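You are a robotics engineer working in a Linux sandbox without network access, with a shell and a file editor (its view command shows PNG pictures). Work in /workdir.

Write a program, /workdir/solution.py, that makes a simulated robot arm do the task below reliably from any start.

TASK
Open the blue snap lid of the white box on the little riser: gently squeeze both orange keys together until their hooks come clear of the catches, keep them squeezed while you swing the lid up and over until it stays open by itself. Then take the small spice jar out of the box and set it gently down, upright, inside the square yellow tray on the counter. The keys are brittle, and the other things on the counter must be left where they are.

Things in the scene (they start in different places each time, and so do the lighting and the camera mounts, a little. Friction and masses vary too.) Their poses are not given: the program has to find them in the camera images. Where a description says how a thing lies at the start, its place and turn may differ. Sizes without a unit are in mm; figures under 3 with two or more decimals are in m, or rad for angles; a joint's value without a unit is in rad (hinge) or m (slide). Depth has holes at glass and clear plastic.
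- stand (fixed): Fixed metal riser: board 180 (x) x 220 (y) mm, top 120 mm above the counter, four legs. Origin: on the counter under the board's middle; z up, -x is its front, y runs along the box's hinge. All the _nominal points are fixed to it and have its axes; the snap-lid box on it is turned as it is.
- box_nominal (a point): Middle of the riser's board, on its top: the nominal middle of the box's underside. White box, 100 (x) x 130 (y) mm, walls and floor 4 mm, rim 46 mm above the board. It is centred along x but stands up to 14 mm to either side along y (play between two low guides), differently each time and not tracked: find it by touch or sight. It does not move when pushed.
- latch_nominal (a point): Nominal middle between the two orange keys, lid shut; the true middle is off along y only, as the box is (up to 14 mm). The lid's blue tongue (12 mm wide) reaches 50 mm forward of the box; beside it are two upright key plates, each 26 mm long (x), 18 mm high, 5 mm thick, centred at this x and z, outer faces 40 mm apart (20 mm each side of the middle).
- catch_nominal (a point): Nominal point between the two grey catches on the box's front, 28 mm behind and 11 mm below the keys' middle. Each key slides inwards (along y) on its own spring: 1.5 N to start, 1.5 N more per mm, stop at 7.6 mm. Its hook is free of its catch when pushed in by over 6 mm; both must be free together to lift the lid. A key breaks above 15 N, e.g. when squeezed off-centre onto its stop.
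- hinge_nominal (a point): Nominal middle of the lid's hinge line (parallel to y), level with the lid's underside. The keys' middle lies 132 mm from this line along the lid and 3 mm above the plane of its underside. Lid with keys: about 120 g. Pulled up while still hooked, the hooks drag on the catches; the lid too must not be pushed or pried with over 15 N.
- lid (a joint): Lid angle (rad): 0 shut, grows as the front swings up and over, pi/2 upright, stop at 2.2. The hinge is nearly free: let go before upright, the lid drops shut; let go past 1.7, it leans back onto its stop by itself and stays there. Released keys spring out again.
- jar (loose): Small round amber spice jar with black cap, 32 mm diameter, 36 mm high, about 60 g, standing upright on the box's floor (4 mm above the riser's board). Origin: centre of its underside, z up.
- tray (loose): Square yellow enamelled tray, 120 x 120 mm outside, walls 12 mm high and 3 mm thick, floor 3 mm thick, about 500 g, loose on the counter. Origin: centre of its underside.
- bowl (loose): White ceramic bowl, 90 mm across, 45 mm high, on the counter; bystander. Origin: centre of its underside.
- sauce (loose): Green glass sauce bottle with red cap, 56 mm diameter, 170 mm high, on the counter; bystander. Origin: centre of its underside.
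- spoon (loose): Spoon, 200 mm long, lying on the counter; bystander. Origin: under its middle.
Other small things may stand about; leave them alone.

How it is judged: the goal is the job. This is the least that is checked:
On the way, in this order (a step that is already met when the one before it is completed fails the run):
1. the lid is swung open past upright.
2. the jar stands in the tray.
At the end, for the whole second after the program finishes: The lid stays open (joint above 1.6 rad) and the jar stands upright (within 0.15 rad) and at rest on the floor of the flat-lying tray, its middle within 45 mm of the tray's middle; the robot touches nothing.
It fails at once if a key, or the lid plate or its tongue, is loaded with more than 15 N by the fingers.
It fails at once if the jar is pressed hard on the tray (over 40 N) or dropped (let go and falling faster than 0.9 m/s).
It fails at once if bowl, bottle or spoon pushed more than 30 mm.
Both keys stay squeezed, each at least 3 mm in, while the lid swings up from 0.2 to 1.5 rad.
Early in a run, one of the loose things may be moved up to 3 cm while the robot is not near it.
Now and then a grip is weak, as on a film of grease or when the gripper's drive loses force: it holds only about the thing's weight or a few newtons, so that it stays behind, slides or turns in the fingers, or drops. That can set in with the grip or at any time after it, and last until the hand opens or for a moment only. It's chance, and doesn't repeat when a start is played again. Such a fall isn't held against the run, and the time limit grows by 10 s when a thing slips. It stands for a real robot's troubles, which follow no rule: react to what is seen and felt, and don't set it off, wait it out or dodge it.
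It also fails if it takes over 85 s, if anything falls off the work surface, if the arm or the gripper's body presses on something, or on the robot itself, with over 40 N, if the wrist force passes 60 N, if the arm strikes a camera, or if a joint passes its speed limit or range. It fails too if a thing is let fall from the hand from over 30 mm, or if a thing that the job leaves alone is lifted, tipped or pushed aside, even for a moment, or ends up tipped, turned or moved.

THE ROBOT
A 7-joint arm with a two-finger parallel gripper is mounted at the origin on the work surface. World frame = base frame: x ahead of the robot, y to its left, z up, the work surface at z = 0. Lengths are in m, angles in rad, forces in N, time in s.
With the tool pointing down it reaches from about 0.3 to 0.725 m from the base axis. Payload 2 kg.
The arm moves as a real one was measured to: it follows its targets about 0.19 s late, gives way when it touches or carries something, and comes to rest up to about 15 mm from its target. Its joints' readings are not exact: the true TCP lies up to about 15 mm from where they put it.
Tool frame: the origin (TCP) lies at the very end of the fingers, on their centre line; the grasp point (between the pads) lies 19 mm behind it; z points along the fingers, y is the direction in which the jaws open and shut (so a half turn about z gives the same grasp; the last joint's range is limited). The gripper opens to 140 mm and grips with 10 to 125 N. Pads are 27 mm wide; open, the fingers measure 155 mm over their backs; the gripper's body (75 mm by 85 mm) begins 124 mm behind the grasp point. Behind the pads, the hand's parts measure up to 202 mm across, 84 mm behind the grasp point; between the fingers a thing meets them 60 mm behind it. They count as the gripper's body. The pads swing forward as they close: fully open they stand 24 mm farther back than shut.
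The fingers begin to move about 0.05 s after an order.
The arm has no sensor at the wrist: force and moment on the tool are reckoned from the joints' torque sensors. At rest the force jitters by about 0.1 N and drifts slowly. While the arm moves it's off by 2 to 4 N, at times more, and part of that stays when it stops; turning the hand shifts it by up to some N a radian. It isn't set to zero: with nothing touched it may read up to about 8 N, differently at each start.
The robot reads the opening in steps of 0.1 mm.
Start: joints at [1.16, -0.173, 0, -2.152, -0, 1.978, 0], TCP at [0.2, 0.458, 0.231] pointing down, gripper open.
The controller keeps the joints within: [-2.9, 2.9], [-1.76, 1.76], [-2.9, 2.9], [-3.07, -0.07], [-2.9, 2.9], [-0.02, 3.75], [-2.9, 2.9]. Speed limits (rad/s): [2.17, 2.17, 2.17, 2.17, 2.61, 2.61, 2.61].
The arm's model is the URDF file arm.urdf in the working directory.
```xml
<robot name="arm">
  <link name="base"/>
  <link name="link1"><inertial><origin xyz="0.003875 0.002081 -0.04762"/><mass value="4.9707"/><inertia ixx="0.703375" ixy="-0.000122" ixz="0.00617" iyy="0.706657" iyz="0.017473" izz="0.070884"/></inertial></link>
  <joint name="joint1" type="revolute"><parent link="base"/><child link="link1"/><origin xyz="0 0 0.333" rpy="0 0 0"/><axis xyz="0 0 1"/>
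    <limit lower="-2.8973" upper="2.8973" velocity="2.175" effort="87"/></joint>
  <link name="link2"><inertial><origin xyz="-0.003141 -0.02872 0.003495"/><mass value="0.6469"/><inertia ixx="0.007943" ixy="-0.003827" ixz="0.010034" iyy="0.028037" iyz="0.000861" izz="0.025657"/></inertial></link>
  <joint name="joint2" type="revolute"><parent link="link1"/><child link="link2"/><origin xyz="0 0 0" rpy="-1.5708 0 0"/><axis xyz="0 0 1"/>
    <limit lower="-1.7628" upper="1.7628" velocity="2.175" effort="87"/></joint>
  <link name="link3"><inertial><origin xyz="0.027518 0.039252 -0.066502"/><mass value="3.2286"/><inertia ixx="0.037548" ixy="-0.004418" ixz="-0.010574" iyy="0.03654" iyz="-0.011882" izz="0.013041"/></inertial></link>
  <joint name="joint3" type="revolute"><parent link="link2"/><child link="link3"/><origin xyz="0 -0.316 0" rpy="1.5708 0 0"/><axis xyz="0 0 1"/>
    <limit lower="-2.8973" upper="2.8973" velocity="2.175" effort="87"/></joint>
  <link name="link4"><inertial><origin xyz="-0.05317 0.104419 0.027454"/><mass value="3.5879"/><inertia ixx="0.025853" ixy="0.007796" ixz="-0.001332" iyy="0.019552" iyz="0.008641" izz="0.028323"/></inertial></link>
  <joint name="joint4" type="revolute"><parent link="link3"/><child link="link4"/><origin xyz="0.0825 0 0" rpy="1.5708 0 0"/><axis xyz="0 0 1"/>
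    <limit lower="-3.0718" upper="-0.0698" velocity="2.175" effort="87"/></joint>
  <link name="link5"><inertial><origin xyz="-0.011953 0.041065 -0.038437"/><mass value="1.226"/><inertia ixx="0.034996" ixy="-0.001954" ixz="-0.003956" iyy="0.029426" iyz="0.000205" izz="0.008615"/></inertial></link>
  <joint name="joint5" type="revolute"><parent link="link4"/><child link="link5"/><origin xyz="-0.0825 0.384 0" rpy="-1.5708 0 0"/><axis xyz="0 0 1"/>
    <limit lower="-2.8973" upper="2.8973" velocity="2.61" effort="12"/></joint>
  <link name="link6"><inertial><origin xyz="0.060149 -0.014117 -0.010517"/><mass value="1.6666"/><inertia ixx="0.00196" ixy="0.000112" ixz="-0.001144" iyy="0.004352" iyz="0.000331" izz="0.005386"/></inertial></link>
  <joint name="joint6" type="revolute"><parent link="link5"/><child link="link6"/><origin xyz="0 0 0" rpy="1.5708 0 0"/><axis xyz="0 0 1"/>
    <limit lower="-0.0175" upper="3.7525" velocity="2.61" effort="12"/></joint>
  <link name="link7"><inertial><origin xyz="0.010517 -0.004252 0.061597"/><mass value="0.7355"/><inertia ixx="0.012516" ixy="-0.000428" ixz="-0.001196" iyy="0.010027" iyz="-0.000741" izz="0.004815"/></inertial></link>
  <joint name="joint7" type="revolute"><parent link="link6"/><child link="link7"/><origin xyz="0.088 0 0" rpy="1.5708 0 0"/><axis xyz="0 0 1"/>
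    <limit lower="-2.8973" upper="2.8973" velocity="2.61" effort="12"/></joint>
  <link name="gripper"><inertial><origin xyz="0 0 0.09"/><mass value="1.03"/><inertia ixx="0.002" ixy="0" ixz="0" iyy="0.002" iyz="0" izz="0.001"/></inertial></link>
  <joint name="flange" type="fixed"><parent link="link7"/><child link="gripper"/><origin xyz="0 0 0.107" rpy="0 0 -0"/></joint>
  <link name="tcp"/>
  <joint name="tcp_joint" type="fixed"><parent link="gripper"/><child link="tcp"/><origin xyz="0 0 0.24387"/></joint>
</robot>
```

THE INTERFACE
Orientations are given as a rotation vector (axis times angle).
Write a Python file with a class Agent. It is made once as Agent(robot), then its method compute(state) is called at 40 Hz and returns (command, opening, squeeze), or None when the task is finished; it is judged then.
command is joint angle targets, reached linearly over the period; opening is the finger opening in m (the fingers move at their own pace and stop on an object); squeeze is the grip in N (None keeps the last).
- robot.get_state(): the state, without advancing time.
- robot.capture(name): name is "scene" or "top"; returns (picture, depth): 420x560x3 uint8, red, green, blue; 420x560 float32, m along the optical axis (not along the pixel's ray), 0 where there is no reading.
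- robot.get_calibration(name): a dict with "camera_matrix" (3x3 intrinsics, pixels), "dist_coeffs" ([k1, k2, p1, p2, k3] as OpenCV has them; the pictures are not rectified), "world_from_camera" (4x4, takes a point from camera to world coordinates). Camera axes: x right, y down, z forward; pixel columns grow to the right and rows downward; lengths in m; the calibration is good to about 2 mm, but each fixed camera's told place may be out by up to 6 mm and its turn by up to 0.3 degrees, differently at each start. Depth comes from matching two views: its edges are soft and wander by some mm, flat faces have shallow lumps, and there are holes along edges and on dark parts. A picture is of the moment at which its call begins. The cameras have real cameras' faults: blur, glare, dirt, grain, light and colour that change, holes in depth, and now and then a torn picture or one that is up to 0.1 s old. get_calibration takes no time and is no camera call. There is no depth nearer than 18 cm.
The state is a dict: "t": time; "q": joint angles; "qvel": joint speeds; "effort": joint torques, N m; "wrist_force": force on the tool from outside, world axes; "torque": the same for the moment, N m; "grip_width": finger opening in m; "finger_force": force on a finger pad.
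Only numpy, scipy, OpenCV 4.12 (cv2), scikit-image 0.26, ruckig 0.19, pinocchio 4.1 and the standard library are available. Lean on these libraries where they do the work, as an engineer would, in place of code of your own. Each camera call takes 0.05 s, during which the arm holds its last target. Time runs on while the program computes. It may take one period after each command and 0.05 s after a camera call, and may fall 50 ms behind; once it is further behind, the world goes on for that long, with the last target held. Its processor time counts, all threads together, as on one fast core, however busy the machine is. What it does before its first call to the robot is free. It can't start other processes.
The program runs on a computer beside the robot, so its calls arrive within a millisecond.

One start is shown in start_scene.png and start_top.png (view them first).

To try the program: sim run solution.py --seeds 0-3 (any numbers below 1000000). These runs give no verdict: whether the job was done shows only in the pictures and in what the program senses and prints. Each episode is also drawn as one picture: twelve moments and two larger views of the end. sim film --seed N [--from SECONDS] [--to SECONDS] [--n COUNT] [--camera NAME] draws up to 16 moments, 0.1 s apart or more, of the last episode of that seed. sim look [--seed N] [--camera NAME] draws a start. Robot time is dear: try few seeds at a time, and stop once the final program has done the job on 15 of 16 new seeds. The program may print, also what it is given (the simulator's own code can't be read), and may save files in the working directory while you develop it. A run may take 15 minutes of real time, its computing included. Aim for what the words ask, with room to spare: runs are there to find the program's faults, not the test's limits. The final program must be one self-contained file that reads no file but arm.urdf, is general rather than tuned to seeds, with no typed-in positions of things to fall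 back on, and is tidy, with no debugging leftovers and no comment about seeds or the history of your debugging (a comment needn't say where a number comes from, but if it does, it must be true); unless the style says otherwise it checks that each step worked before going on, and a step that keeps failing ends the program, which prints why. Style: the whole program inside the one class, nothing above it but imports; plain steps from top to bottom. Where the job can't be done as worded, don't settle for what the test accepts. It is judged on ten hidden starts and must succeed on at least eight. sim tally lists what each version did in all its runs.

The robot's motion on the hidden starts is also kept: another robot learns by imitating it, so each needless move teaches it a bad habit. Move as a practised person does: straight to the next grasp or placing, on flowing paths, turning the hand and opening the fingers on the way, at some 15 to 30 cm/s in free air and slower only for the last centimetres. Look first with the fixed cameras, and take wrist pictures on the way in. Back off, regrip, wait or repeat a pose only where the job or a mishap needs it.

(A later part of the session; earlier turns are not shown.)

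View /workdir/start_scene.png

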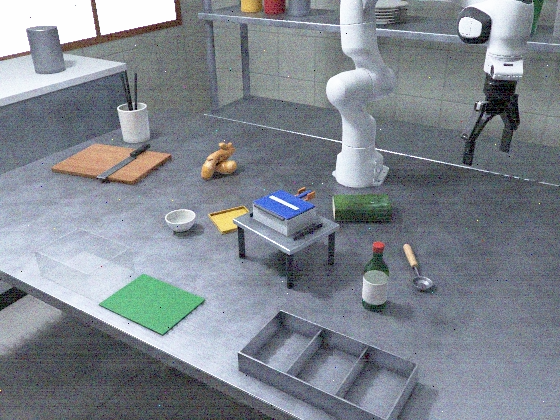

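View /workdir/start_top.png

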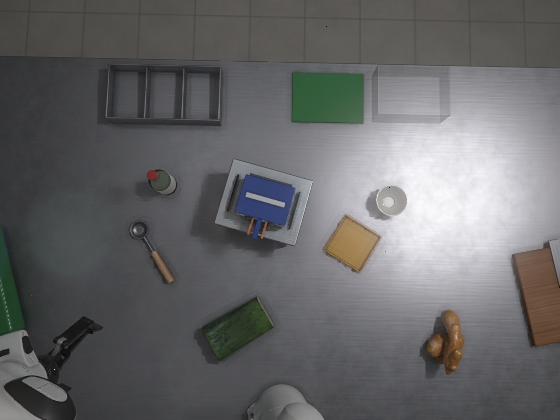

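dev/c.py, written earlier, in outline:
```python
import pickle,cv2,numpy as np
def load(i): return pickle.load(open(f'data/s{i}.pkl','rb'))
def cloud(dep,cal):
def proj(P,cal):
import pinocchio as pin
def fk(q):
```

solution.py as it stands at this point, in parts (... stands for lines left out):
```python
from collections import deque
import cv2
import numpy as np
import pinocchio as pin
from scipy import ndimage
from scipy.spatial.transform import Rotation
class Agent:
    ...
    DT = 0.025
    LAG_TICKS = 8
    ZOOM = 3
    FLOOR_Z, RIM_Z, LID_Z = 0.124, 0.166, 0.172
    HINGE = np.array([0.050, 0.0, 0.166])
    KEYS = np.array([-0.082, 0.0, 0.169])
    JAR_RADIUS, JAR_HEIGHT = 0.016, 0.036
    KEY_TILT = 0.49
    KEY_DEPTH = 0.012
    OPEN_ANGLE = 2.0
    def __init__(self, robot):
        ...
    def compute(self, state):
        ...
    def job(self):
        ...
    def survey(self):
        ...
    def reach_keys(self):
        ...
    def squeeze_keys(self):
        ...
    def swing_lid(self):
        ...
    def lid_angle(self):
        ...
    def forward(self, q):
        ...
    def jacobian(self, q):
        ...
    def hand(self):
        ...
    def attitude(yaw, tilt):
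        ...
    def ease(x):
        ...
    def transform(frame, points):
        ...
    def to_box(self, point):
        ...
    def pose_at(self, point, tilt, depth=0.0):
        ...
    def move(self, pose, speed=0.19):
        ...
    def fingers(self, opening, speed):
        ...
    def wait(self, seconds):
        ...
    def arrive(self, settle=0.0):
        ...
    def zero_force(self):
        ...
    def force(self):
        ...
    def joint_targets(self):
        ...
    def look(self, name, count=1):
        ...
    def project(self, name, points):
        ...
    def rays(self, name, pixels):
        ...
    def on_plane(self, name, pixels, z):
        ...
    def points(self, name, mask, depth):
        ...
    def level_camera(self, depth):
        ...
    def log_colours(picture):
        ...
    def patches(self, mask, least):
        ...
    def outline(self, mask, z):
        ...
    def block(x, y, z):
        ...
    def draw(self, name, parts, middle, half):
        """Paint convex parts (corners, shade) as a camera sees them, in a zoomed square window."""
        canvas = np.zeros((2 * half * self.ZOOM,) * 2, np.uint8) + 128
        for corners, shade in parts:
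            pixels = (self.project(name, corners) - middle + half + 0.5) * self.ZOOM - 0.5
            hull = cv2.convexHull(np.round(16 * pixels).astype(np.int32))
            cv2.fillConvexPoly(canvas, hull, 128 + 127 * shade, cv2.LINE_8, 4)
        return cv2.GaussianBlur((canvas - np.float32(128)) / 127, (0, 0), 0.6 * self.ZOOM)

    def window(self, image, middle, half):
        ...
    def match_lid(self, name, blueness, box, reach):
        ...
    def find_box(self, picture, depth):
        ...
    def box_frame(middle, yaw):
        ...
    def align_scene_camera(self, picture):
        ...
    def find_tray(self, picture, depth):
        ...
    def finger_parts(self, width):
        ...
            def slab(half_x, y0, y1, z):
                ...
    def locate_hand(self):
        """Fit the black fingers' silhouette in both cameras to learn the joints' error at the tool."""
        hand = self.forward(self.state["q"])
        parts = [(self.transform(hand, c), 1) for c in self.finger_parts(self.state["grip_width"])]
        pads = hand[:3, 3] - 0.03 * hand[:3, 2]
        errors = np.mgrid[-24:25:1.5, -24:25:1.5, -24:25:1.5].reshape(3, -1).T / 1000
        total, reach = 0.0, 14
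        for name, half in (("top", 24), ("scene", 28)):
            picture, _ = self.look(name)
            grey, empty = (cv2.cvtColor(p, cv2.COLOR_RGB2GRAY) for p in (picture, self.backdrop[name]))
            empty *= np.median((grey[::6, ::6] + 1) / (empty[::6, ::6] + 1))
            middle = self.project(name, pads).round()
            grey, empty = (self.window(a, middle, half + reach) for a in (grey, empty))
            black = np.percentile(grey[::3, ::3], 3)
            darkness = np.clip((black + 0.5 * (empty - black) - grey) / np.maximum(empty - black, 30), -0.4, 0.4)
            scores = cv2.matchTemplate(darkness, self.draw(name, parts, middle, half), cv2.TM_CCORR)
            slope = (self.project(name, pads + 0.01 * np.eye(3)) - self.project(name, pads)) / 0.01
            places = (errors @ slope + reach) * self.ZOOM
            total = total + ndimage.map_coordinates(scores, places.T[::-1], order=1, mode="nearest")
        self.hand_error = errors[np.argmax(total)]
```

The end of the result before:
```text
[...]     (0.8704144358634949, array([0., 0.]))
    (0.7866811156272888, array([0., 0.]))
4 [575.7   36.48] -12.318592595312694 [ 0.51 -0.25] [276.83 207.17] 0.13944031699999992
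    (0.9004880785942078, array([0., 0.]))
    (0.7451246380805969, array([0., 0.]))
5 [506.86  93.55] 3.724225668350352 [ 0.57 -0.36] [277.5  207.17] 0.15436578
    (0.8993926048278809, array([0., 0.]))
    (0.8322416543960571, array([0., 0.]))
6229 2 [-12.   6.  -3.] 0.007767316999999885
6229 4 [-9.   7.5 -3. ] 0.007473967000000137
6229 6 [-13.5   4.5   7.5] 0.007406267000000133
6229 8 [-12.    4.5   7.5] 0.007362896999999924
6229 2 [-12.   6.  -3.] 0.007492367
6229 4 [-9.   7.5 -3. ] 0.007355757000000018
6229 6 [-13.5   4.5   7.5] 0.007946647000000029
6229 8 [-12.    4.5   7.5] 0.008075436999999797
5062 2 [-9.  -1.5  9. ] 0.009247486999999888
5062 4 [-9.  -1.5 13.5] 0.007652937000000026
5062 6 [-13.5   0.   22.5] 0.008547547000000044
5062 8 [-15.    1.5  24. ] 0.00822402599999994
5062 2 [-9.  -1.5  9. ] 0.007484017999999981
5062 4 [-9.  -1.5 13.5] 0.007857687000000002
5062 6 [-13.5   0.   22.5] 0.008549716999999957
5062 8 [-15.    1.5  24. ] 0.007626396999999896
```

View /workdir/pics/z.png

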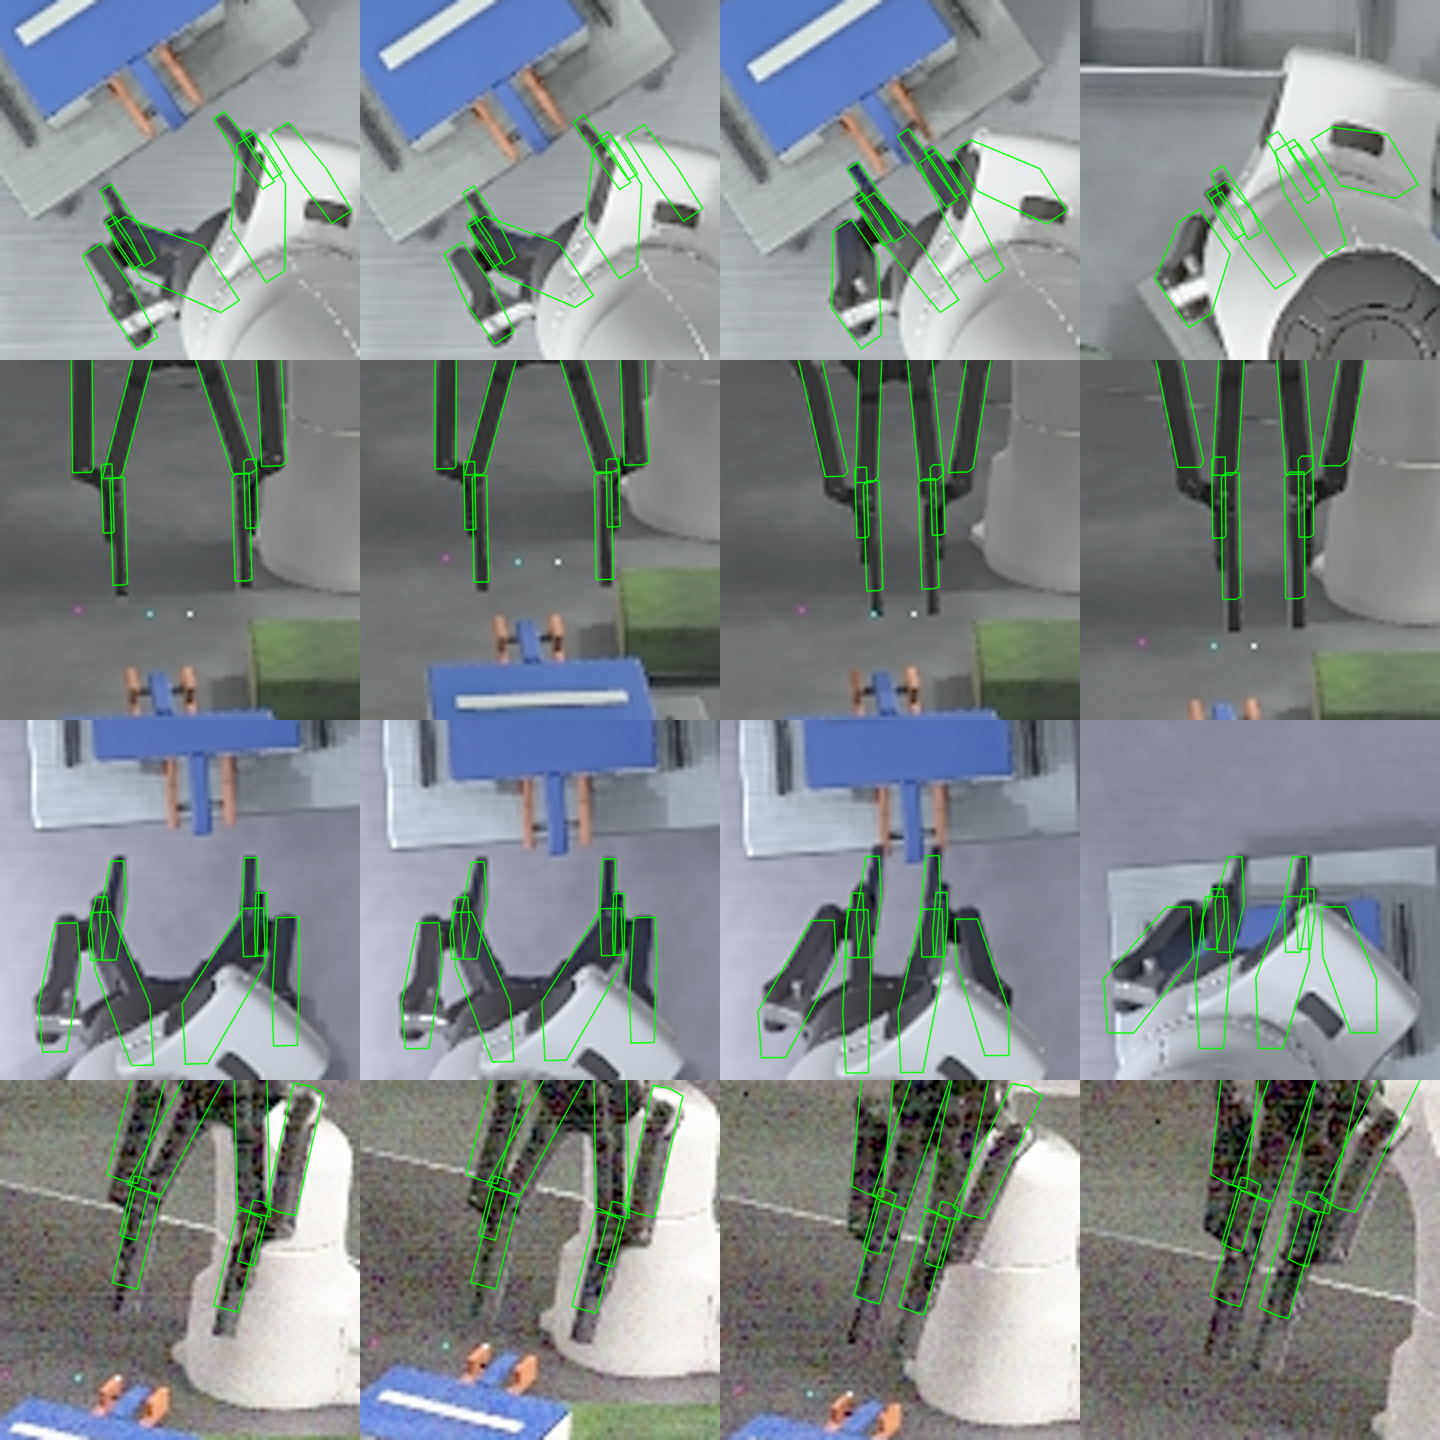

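```bash
cd /workdir; python3 - <<'E'
s=open('solution.py').read()
a=s.index("        total, reach = 0.0, 14");
s=s[:a]+'''        total, half, reach = 0.0, 32, 14
        for name in self.cameras:
            picture, depth = self.look(name)
            grey, empty = (cv2.cvtColor(p, cv2.COLOR_RGB2GRAY) for p in (picture, self.backdrop[name]))
            empty *= np.median((grey[::6, ::6] + 1) / (empty[::6, ::6] + 1))
            distance = np.linalg.solve(self.cameras[name]["world_from_camera"], np.r_[pads, 1])[2]
            hidden = ((depth > 0) & (depth < distance - 0.14)).astype(np.float32)
            middle = self.project(name, pads).round()
            grey, empty, hidden = (self.window(a, middle, half + reach) for a in (grey, empty, hidden))
            black = np.percentile(cv2.blur(grey, (7, 7))[::3, ::3], 3)
            darkness = (black + 0.45 * (empty - black) - grey) / np.maximum(empty - black, 30)
            darkness = np.clip(darkness, -0.4, 0.4) * (1 - hidden)
            near = cv2.dilate(self.draw(name, parts[::4], middle, half), np.ones((9 * self.ZOOM,) * 2))
            drawing = (2 * self.draw(name, parts, middle, half) - 1) * near
            scores = cv2.matchTemplate(darkness, drawing, cv2.TM_CCORR)
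            slope = (self.project(name, pads + 0.01 * np.eye(3)) - self.project(name, pads)) / 0.01
            places = (errors @ slope + reach) * self.ZOOM
            total = total + ndimage.map_coordinates(scores, places.T[::-1], order=1, mode="nearest")
        self.hand_error = errors[np.argmax(total)]
'''
s=s.replace("cv2.fillConvexPoly(canvas, hull, 128 + 127 * shade, cv2.LINE_8, 4)","cv2.fillConvexPoly(canvas, hull, 128 + 127 * shade, cv2.LINE_8, 4)")
open('solution.py','w').write(s)
E
OMP_NUM_THREADS=1 python3 dev/off.py | tail -16
```

View /workdir/pics/z.png

```text
6229 2 [-12.   6.  -9.] 0.009045066000000102
6229 4 [-12.   6.  -9.] 0.00870721699999999
6229 6 [-9.   7.5 -6. ] 0.008661216999999999
6229 8 [ 7.5 16.5  0. ] 0.00862770700000004
6229 2 [-12.   6.  -9.] 0.008836626000000125
6229 4 [-12.   6.  -9.] 0.008530287000000136
6229 6 [-9.   7.5 -6. ] 0.008486707000000093
6229 8 [ 7.5 16.5  0. ] 0.008554777000000069
5062 2 [-6.   0.  -4.5] 0.009696045999999958
5062 4 [-6.  -1.5 -6. ] 0.008534516999999964
5062 6 [-7.5  0.   0. ] 0.008852606999999901
5062 8 [-10.5   1.5   6. ] 0.009119146000000189
5062 2 [-6.   0.  -4.5] 0.009056177000000165
5062 4 [-6.  -1.5 -6. ] 0.009124895999999882
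5062 6 [-7.5  0.   0. ] 0.009341726000000161
5062 8 [-10.5   1.5   6. ] 0.00891363700000003
```

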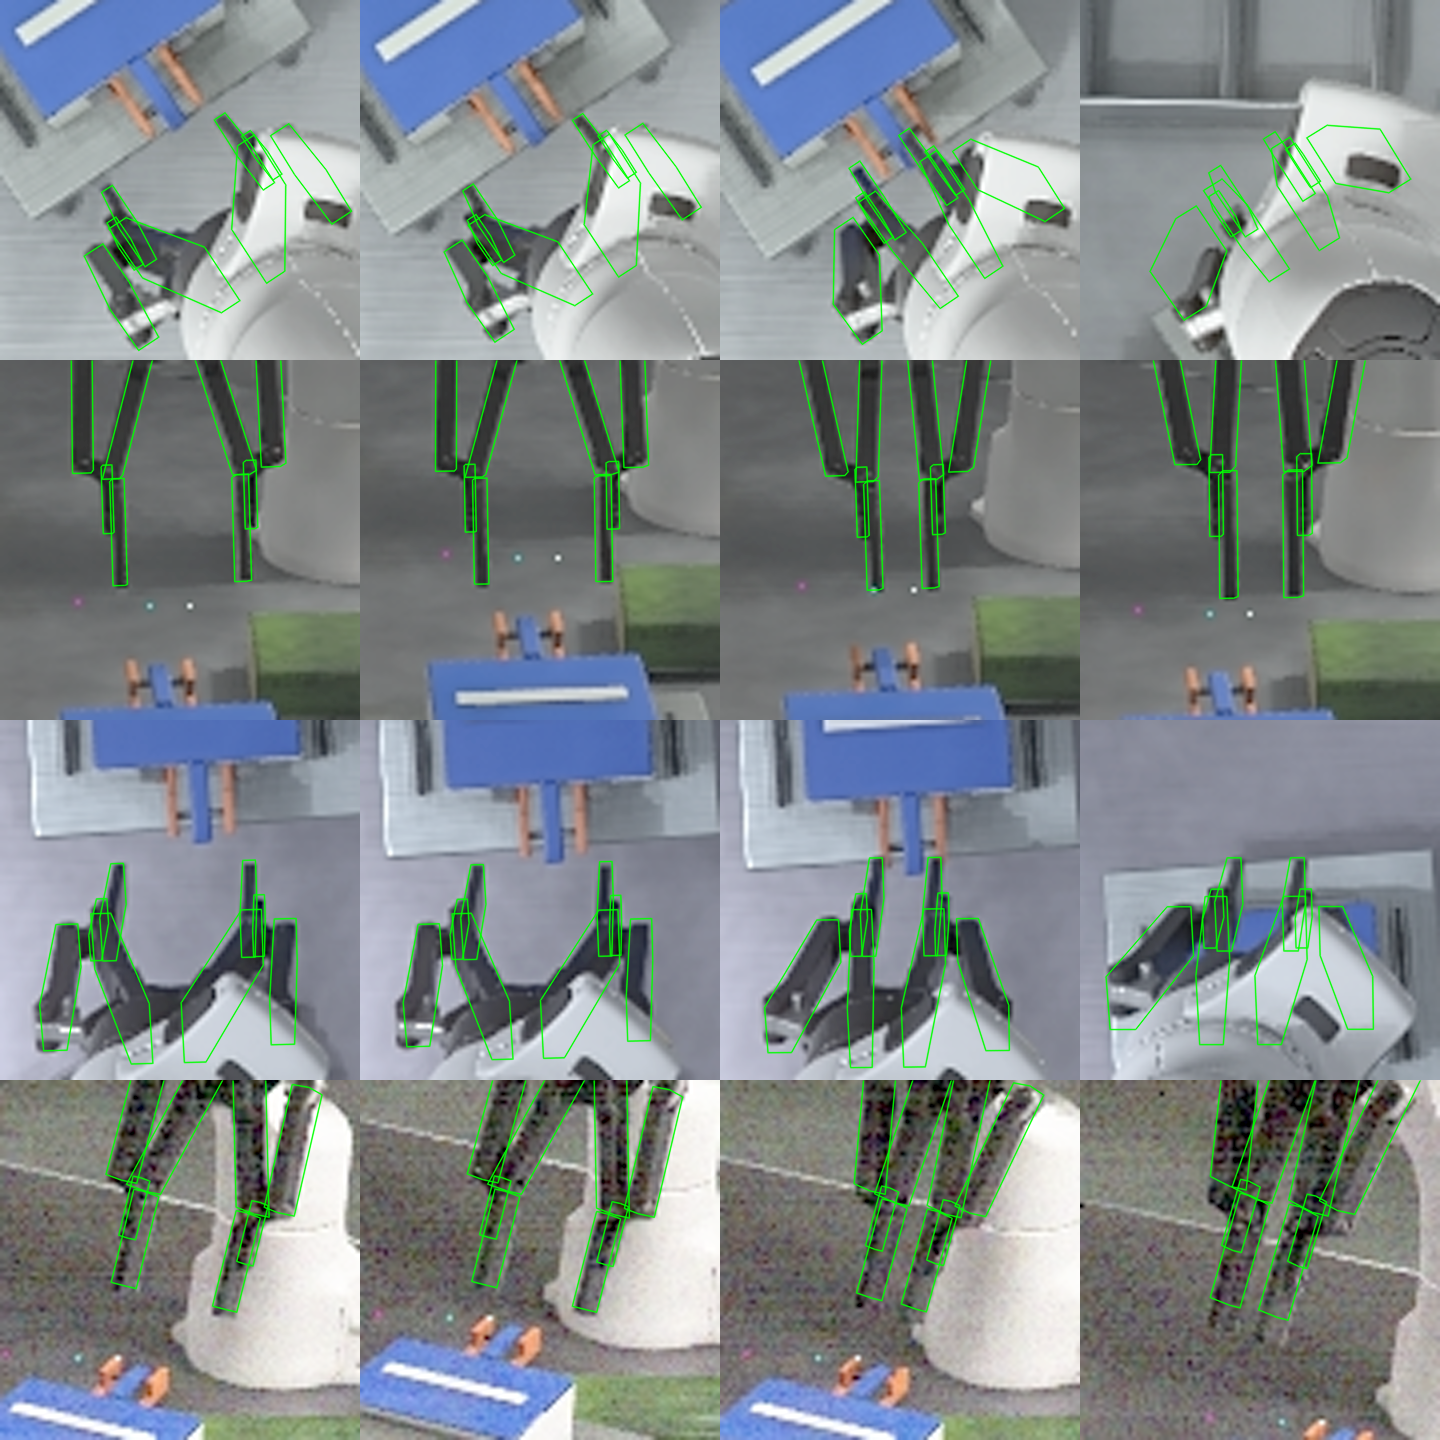

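```bash
cd /workdir; cat > dev/tail.py <<'E'


import pickle, copy, time
_Base = Agent
class _Tap:
    def __init__(s, r): s.r = r; s.pics = []
    def get_state(s): return s.r.get_state()
    def get_calibration(s, n): return s.r.get_calibration(n)
    def capture(s, n):
        st = s.r.get_state(); x = s.r.capture(n); s.pics.append((n, st, (x[0].copy(), x[1].copy()))); return x
class Agent(_Base):
    def __init__(s, robot):
        s._log = []; s._tap = _Tap(robot); s._ph = None
        _Base.__init__(s, s._tap); s._cal = copy.deepcopy(s.cameras); s._saved = 0
    def _dump(s):
        b = getattr(s, 'box', np.eye(4))
        fn = 'data/r_%d_%d.pkl' % (round(b[0, 3] * 100), round(b[1, 3] * 100))
        with open(fn, 'wb') as f: pickle.dump(dict(log=s._log, pics=s._tap.pics, cal=s._cal, box=b), f)
        return fn
    def compute(s, st):
        out = _Base.compute(s, st)
        g = s.steps; ph = []
        while g is not None and getattr(g, 'gi_frame', None) is not None:
            ph.append(g.__name__); g = g.gi_yieldfrom
        ph = '/'.join(p for p in ph[1:] if p not in ('wait', 'arrive'))
        if ph != s._ph:
            s._ph = ph; print('%.2f %s w=%.1f ff=%.1f' % (st['t'], ph, st['grip_width'] * 1e3, st['finger_force']))
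        if out is None:
            print(s._dump(), 'hand_error', s.hand_error, 'tray', s.tray); return None
        s._log.append(dict(st, cmd=out[0], op=out[1], sq=out[2], ref=s.q_past[0], zero=s.force_zero, he=s.hand_error.copy(), ph=ph))
        return out
E
cat > dev/go.sh <<'E'
cd /workdir; cat solution.py dev/tail.py > dev/dbg.py; sim run dev/dbg.py --seeds $1
E
cat > dev/pl.py <<'E'
import sys; sys.path.insert(0,'dev')
from c import *
d=pickle.load(open(f'data/r_{sys.argv[1]}.pkl','rb'));t0,t1=map(float,sys.argv[2:4])
L=[l for l in d['log'] if t0<=l['t']<=t1];B=d['box'];Rb=B[:3,:3]
t=[l['t'] for l in L];H=np.array([fk(l['q']) for l in L]);he=np.array([l['he'] for l in L])
p=(H[:,:3,3]+he-B[:3,3])@Rb;r=(np.array([fk(l['ref'])[:3,3] for l in L])+he-B[:3,3])@Rb
k=p-.012*H[:,:3,2]@Rb-[.05,0,.166];th=np.arctan2(k[:,2],-k[:,0])
F=np.array([(l['wrist_force']-l['zero'])@Rb for l in L])
plot(t,[('pos-ref mm xyz',(p-r)*1e3),('angle',th),('radius-132, y',np.clip(np.c_[np.hypot(k[:,0],k[:,2])-.132,k[:,1]]*1e3,-15,15)),
('F radial,y,tang',np.c_[-F[:,0]*np.cos(th)+F[:,2]*np.sin(th),F[:,1],F[:,0]*np.sin(th)+F[:,2]*np.cos(th)]),('w,cmd',np.clip([[l['grip_width']*1e3,l['op']*1e3] for l in L],20,45)),('ff',[l['finger_force'] for l in L])],'pics/p.png',H=200)
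E
bash dev/go.sh 1
```

```text
seed 1: ran (17.55 s, 0.1 s of it while the program computed)
  peaks (forces smoothed over 0.04 s; joint_speed as a share of its limit): {'wrist_N': 7.03, 'joint_speed': 0.57}
  printed:
    0.00 reach_keys w=140.0 ff=0.0
    4.53 squeeze_keys w=52.0 ff=0.0
    8.82 swing_lid w=23.4 ff=12.2
    14.12  w=29.1 ff=8.6
    data/r_63_19.pkl hand_error [-0.0105  0.0075 -0.0075] tray [ 0.46245273 -0.23080219]
seed 1 drawn, picture: /workdir/pics/film_9_1.png
1 run
```

```bash
cd /workdir; python3 dev/pl.py 63_19 0 18
```

View /workdir/pics/p.png

View /workdir/pics/film_9_1.png

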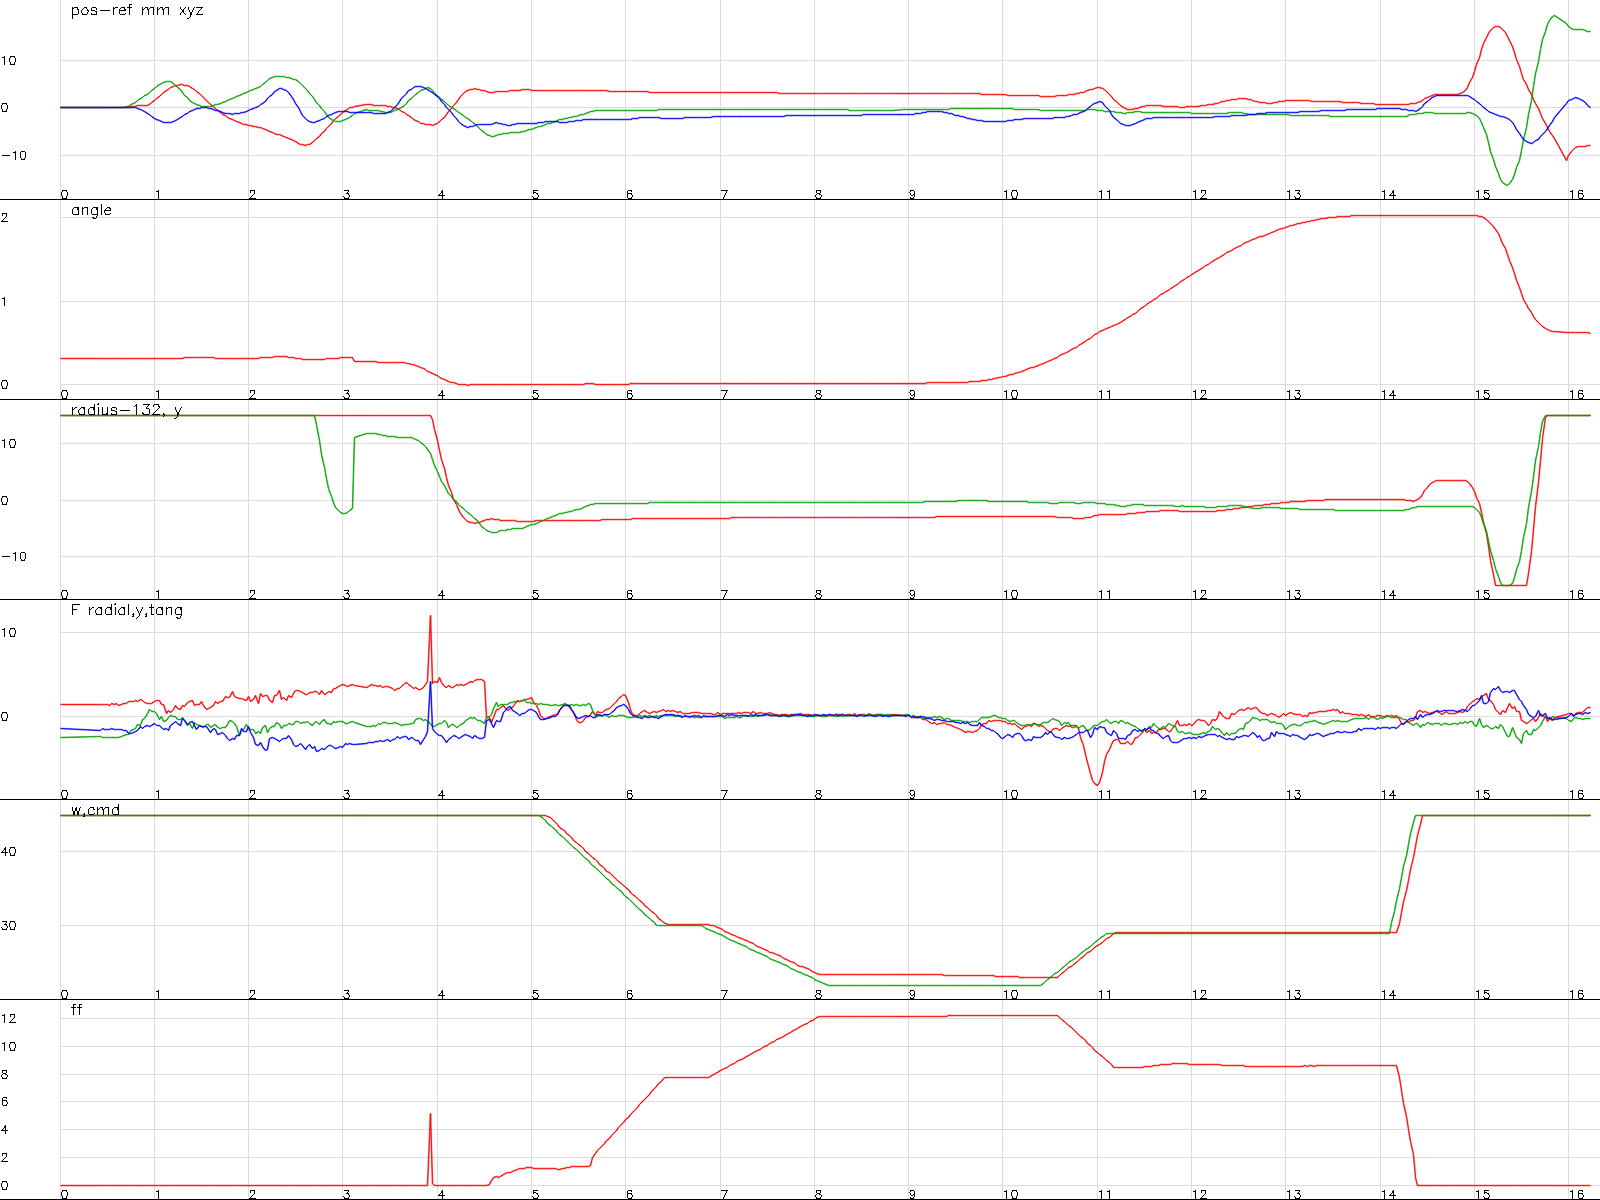

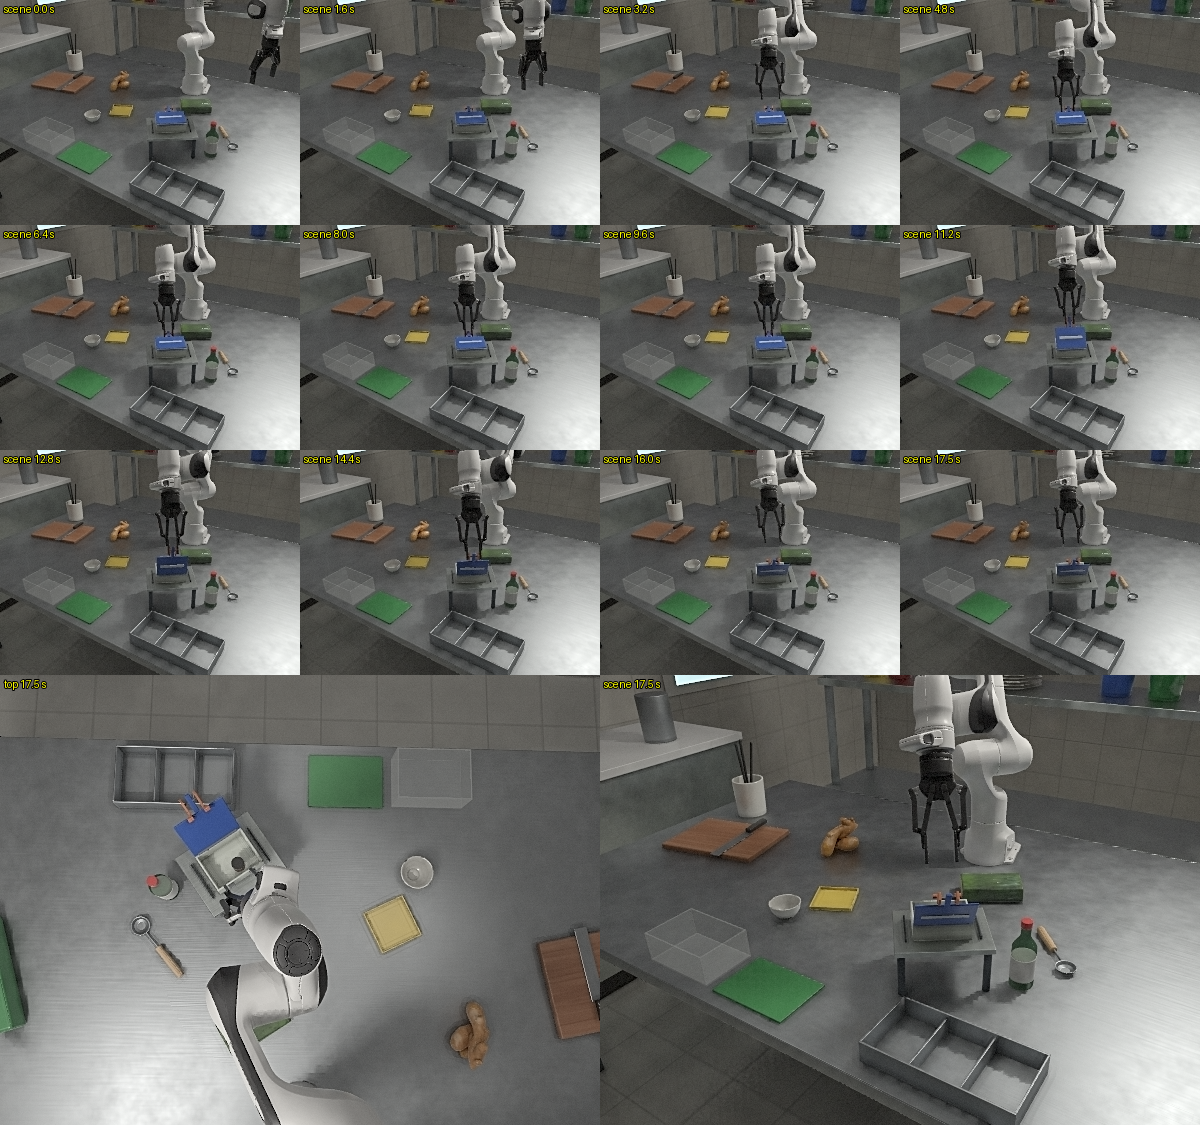

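```bash
cd /workdir; cat > dev/pq.py <<'E'
import sys; sys.path.insert(0,'dev')
from c import *
d=pickle.load(open(f'data/r_{sys.argv[1]}.pkl','rb'));t0,t1=map(float,sys.argv[2:4])
L=[l for l in d['log'] if t0<=l['t']<=t1];t=[l['t'] for l in L]
H=np.array([fk(l['q']) for l in L]);v=np.linalg.norm(np.gradient(H[:,:3,3],t,axis=0),axis=1)
plot(t,[('q',[l['q'] for l in L]),('qvel',[l['qvel'] for l in L]),('err',[l['q']-l['ref'] for l in L]),('speed',v),('z',H[:,2,3])],'pics/q.png',H=240)
E
python3 dev/pq.py 63_19 0 18
```

View /workdir/pics/q.png

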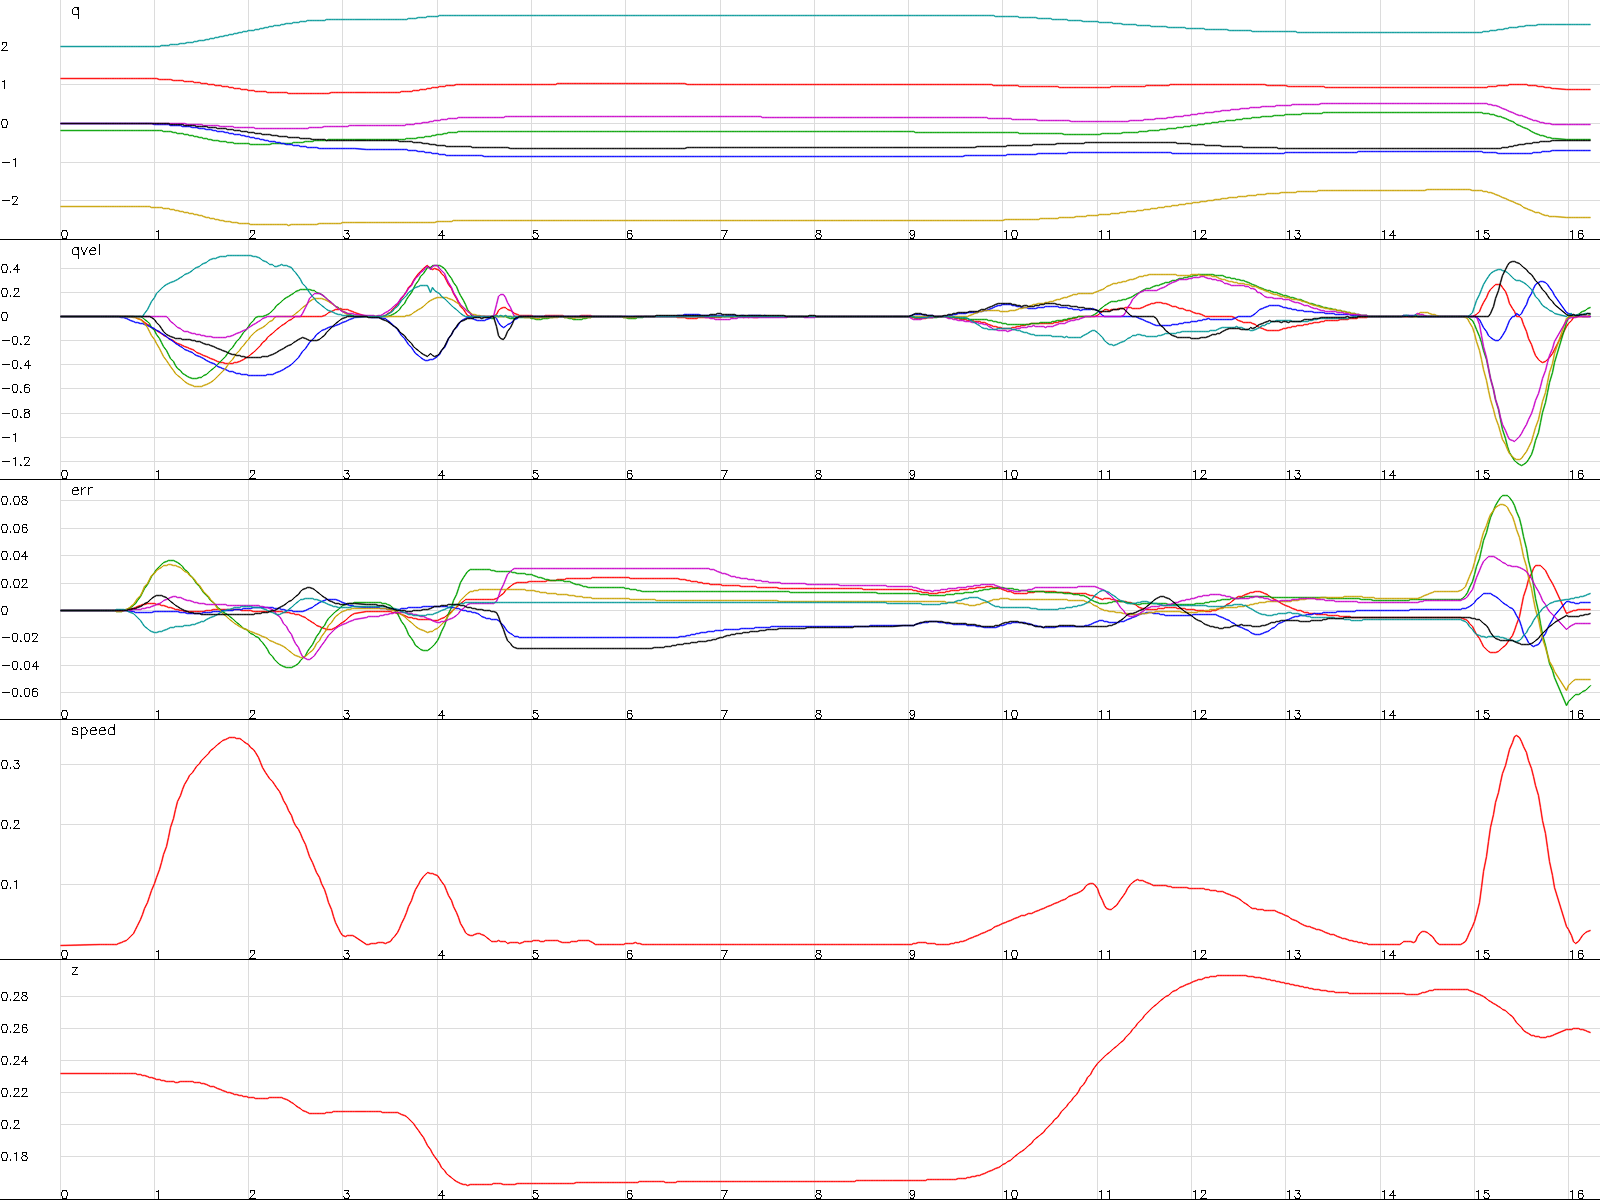

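```bash
cd /workdir; cat > dev/id2.py <<'E'
import sys; sys.path.insert(0,'dev')
from c import *
from c import _m,_D,_F
from scipy.signal import lfilter
for fn in ('e1_6229','e1_5062','r_63_19'):
  d=pickle.load(open(f'data/{fn}.pkl','rb'));L=d['log']
  t=np.array([l['t'] for l in L]);q=np.array([l['q'] for l in L]);v=np.array([l['qvel'] for l in L]);u0=np.array([l['cmd'] for l in L]);tau=np.array([l['effort'] for l in L])
  g=np.array([pin.computeGeneralizedGravity(_m,_D,x).copy() for x in q])
  F=np.array([np.r_[l['wrist_force'],l['torque']] for l in L])
  Js=np.array([pin.computeFrameJacobian(_m,_D,x,_F,pin.LOCAL_WORLD_ALIGNED).copy() for x in q])
  JJ=np.array([pin.computeFrameJacobian(_m,_D,x,_m.getFrameId('gripper'),pin.LOCAL_WORLD_ALIGNED).copy() for x in q])
  for dl in (.06,.08,.1,.12):
    u=np.array([np.interp(t-dl,t,u0[:,j]) for j in range(7)]).T
    A=[];b=[]
    for i in range(len(t)):
        J=JJ[i];e=u[i]-q[i]
        A.append(np.c_[np.diag(e),J[:3].T@J[:3]@e,J[3:].T@J[3:]@e,-np.diag(v[i]),-J[:3].T@J[:3]@v[i],-J[3:].T@J[3:]@v[i],np.eye(7)]);b.append(tau[i]-g[i]+(Js[i].T@F[i] if fn[0]=='e' else 0))
    A=np.vstack(A);b=np.concatenate(b);x=np.linalg.lstsq(A,b,rcond=None)[0]
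    print(dl,x[:18],np.std(A@x-b))
E
OMP_NUM_THREADS=1 python3 dev/id2.py
```

```text
0.06 [ 40.89  41.84  46.19  17.68  34.91  24.23  11.39 250.25   9.2    5.79   8.77   6.71   5.17   6.07   2.07   0.76  34.77   1.31] 0.26517742446515097
0.08 [ 41.59  42.4   47.52  18.    35.    23.9   10.69 297.47  11.67   5.32   8.69   6.07   5.08   5.38   1.6    0.49  35.48   1.27] 0.25104116083143135
0.1 [ 41.76  42.36  48.51  17.92  34.99  23.47  10.05 338.73  13.83   4.7    8.36   5.32   4.87   4.66   1.1    0.24  33.74   1.12] 0.2459045753602596
0.12 [ 41.55  41.84  49.14  17.72  34.96  23.02   9.61 366.4   15.26   3.94   7.74   4.45   4.59   3.91   0.59   0.02  29.28   0.86] 0.2513572555010955
0.06 [ 40.6   33.48  53.64  16.62  37.25  30.07  11.24 273.    10.52   5.49   7.95   4.28   4.14   4.91   4.16   1.26  40.2    2.07] 0.1889825511011026
0.08 [ 39.43  34.11  54.82  18.88  36.8   29.91  10.43 309.41  13.15   4.76   7.81   4.01   4.64   4.11   3.47   0.93  37.91   2.23] 0.17439998800388734
0.1 [ 38.24  34.37  55.99  21.28  36.42  29.54   9.65 336.59  15.35   4.06   7.47   3.6    5.08   3.36   2.69   0.57  32.9    2.26] 0.17022756895310187
0.12 [ 37.41  34.25  57.18  23.54  36.2   29.11   9.02 350.99  16.82   3.38   6.93   3.03   5.36   2.64   1.89   0.18  25.64   2.17] 0.17761183215285378
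0.06 [ 35.35  23.15  45.38  20.14  35.45  25.66  10.72 344.86  10.99   5.46   6.57   6.3    4.89   5.09   3.28   1.76  35.45   1.85] 0.3604359122601172
0.08 [ 38.09  27.53  48.69  23.27  36.78  28.71  10.65 386.34  11.52   5.55   7.45   6.27   5.81   4.72   3.27   1.51  32.7    1.62] 0.3162133385436126
0.1 [ 39.34  32.18  51.15  26.71  37.54  30.88  10.67 416.21  11.57   5.22   8.14   5.95   6.64   4.18   2.94   1.29  27.04   1.42] 0.29044833151992694
0.12 [ 38.99  35.97  52.2   29.65  37.72  31.91  10.77 430.75  11.24   4.49   8.36   5.28   7.11   3.5    2.33   1.1   19.05   1.28] 0.2955024273440448
```

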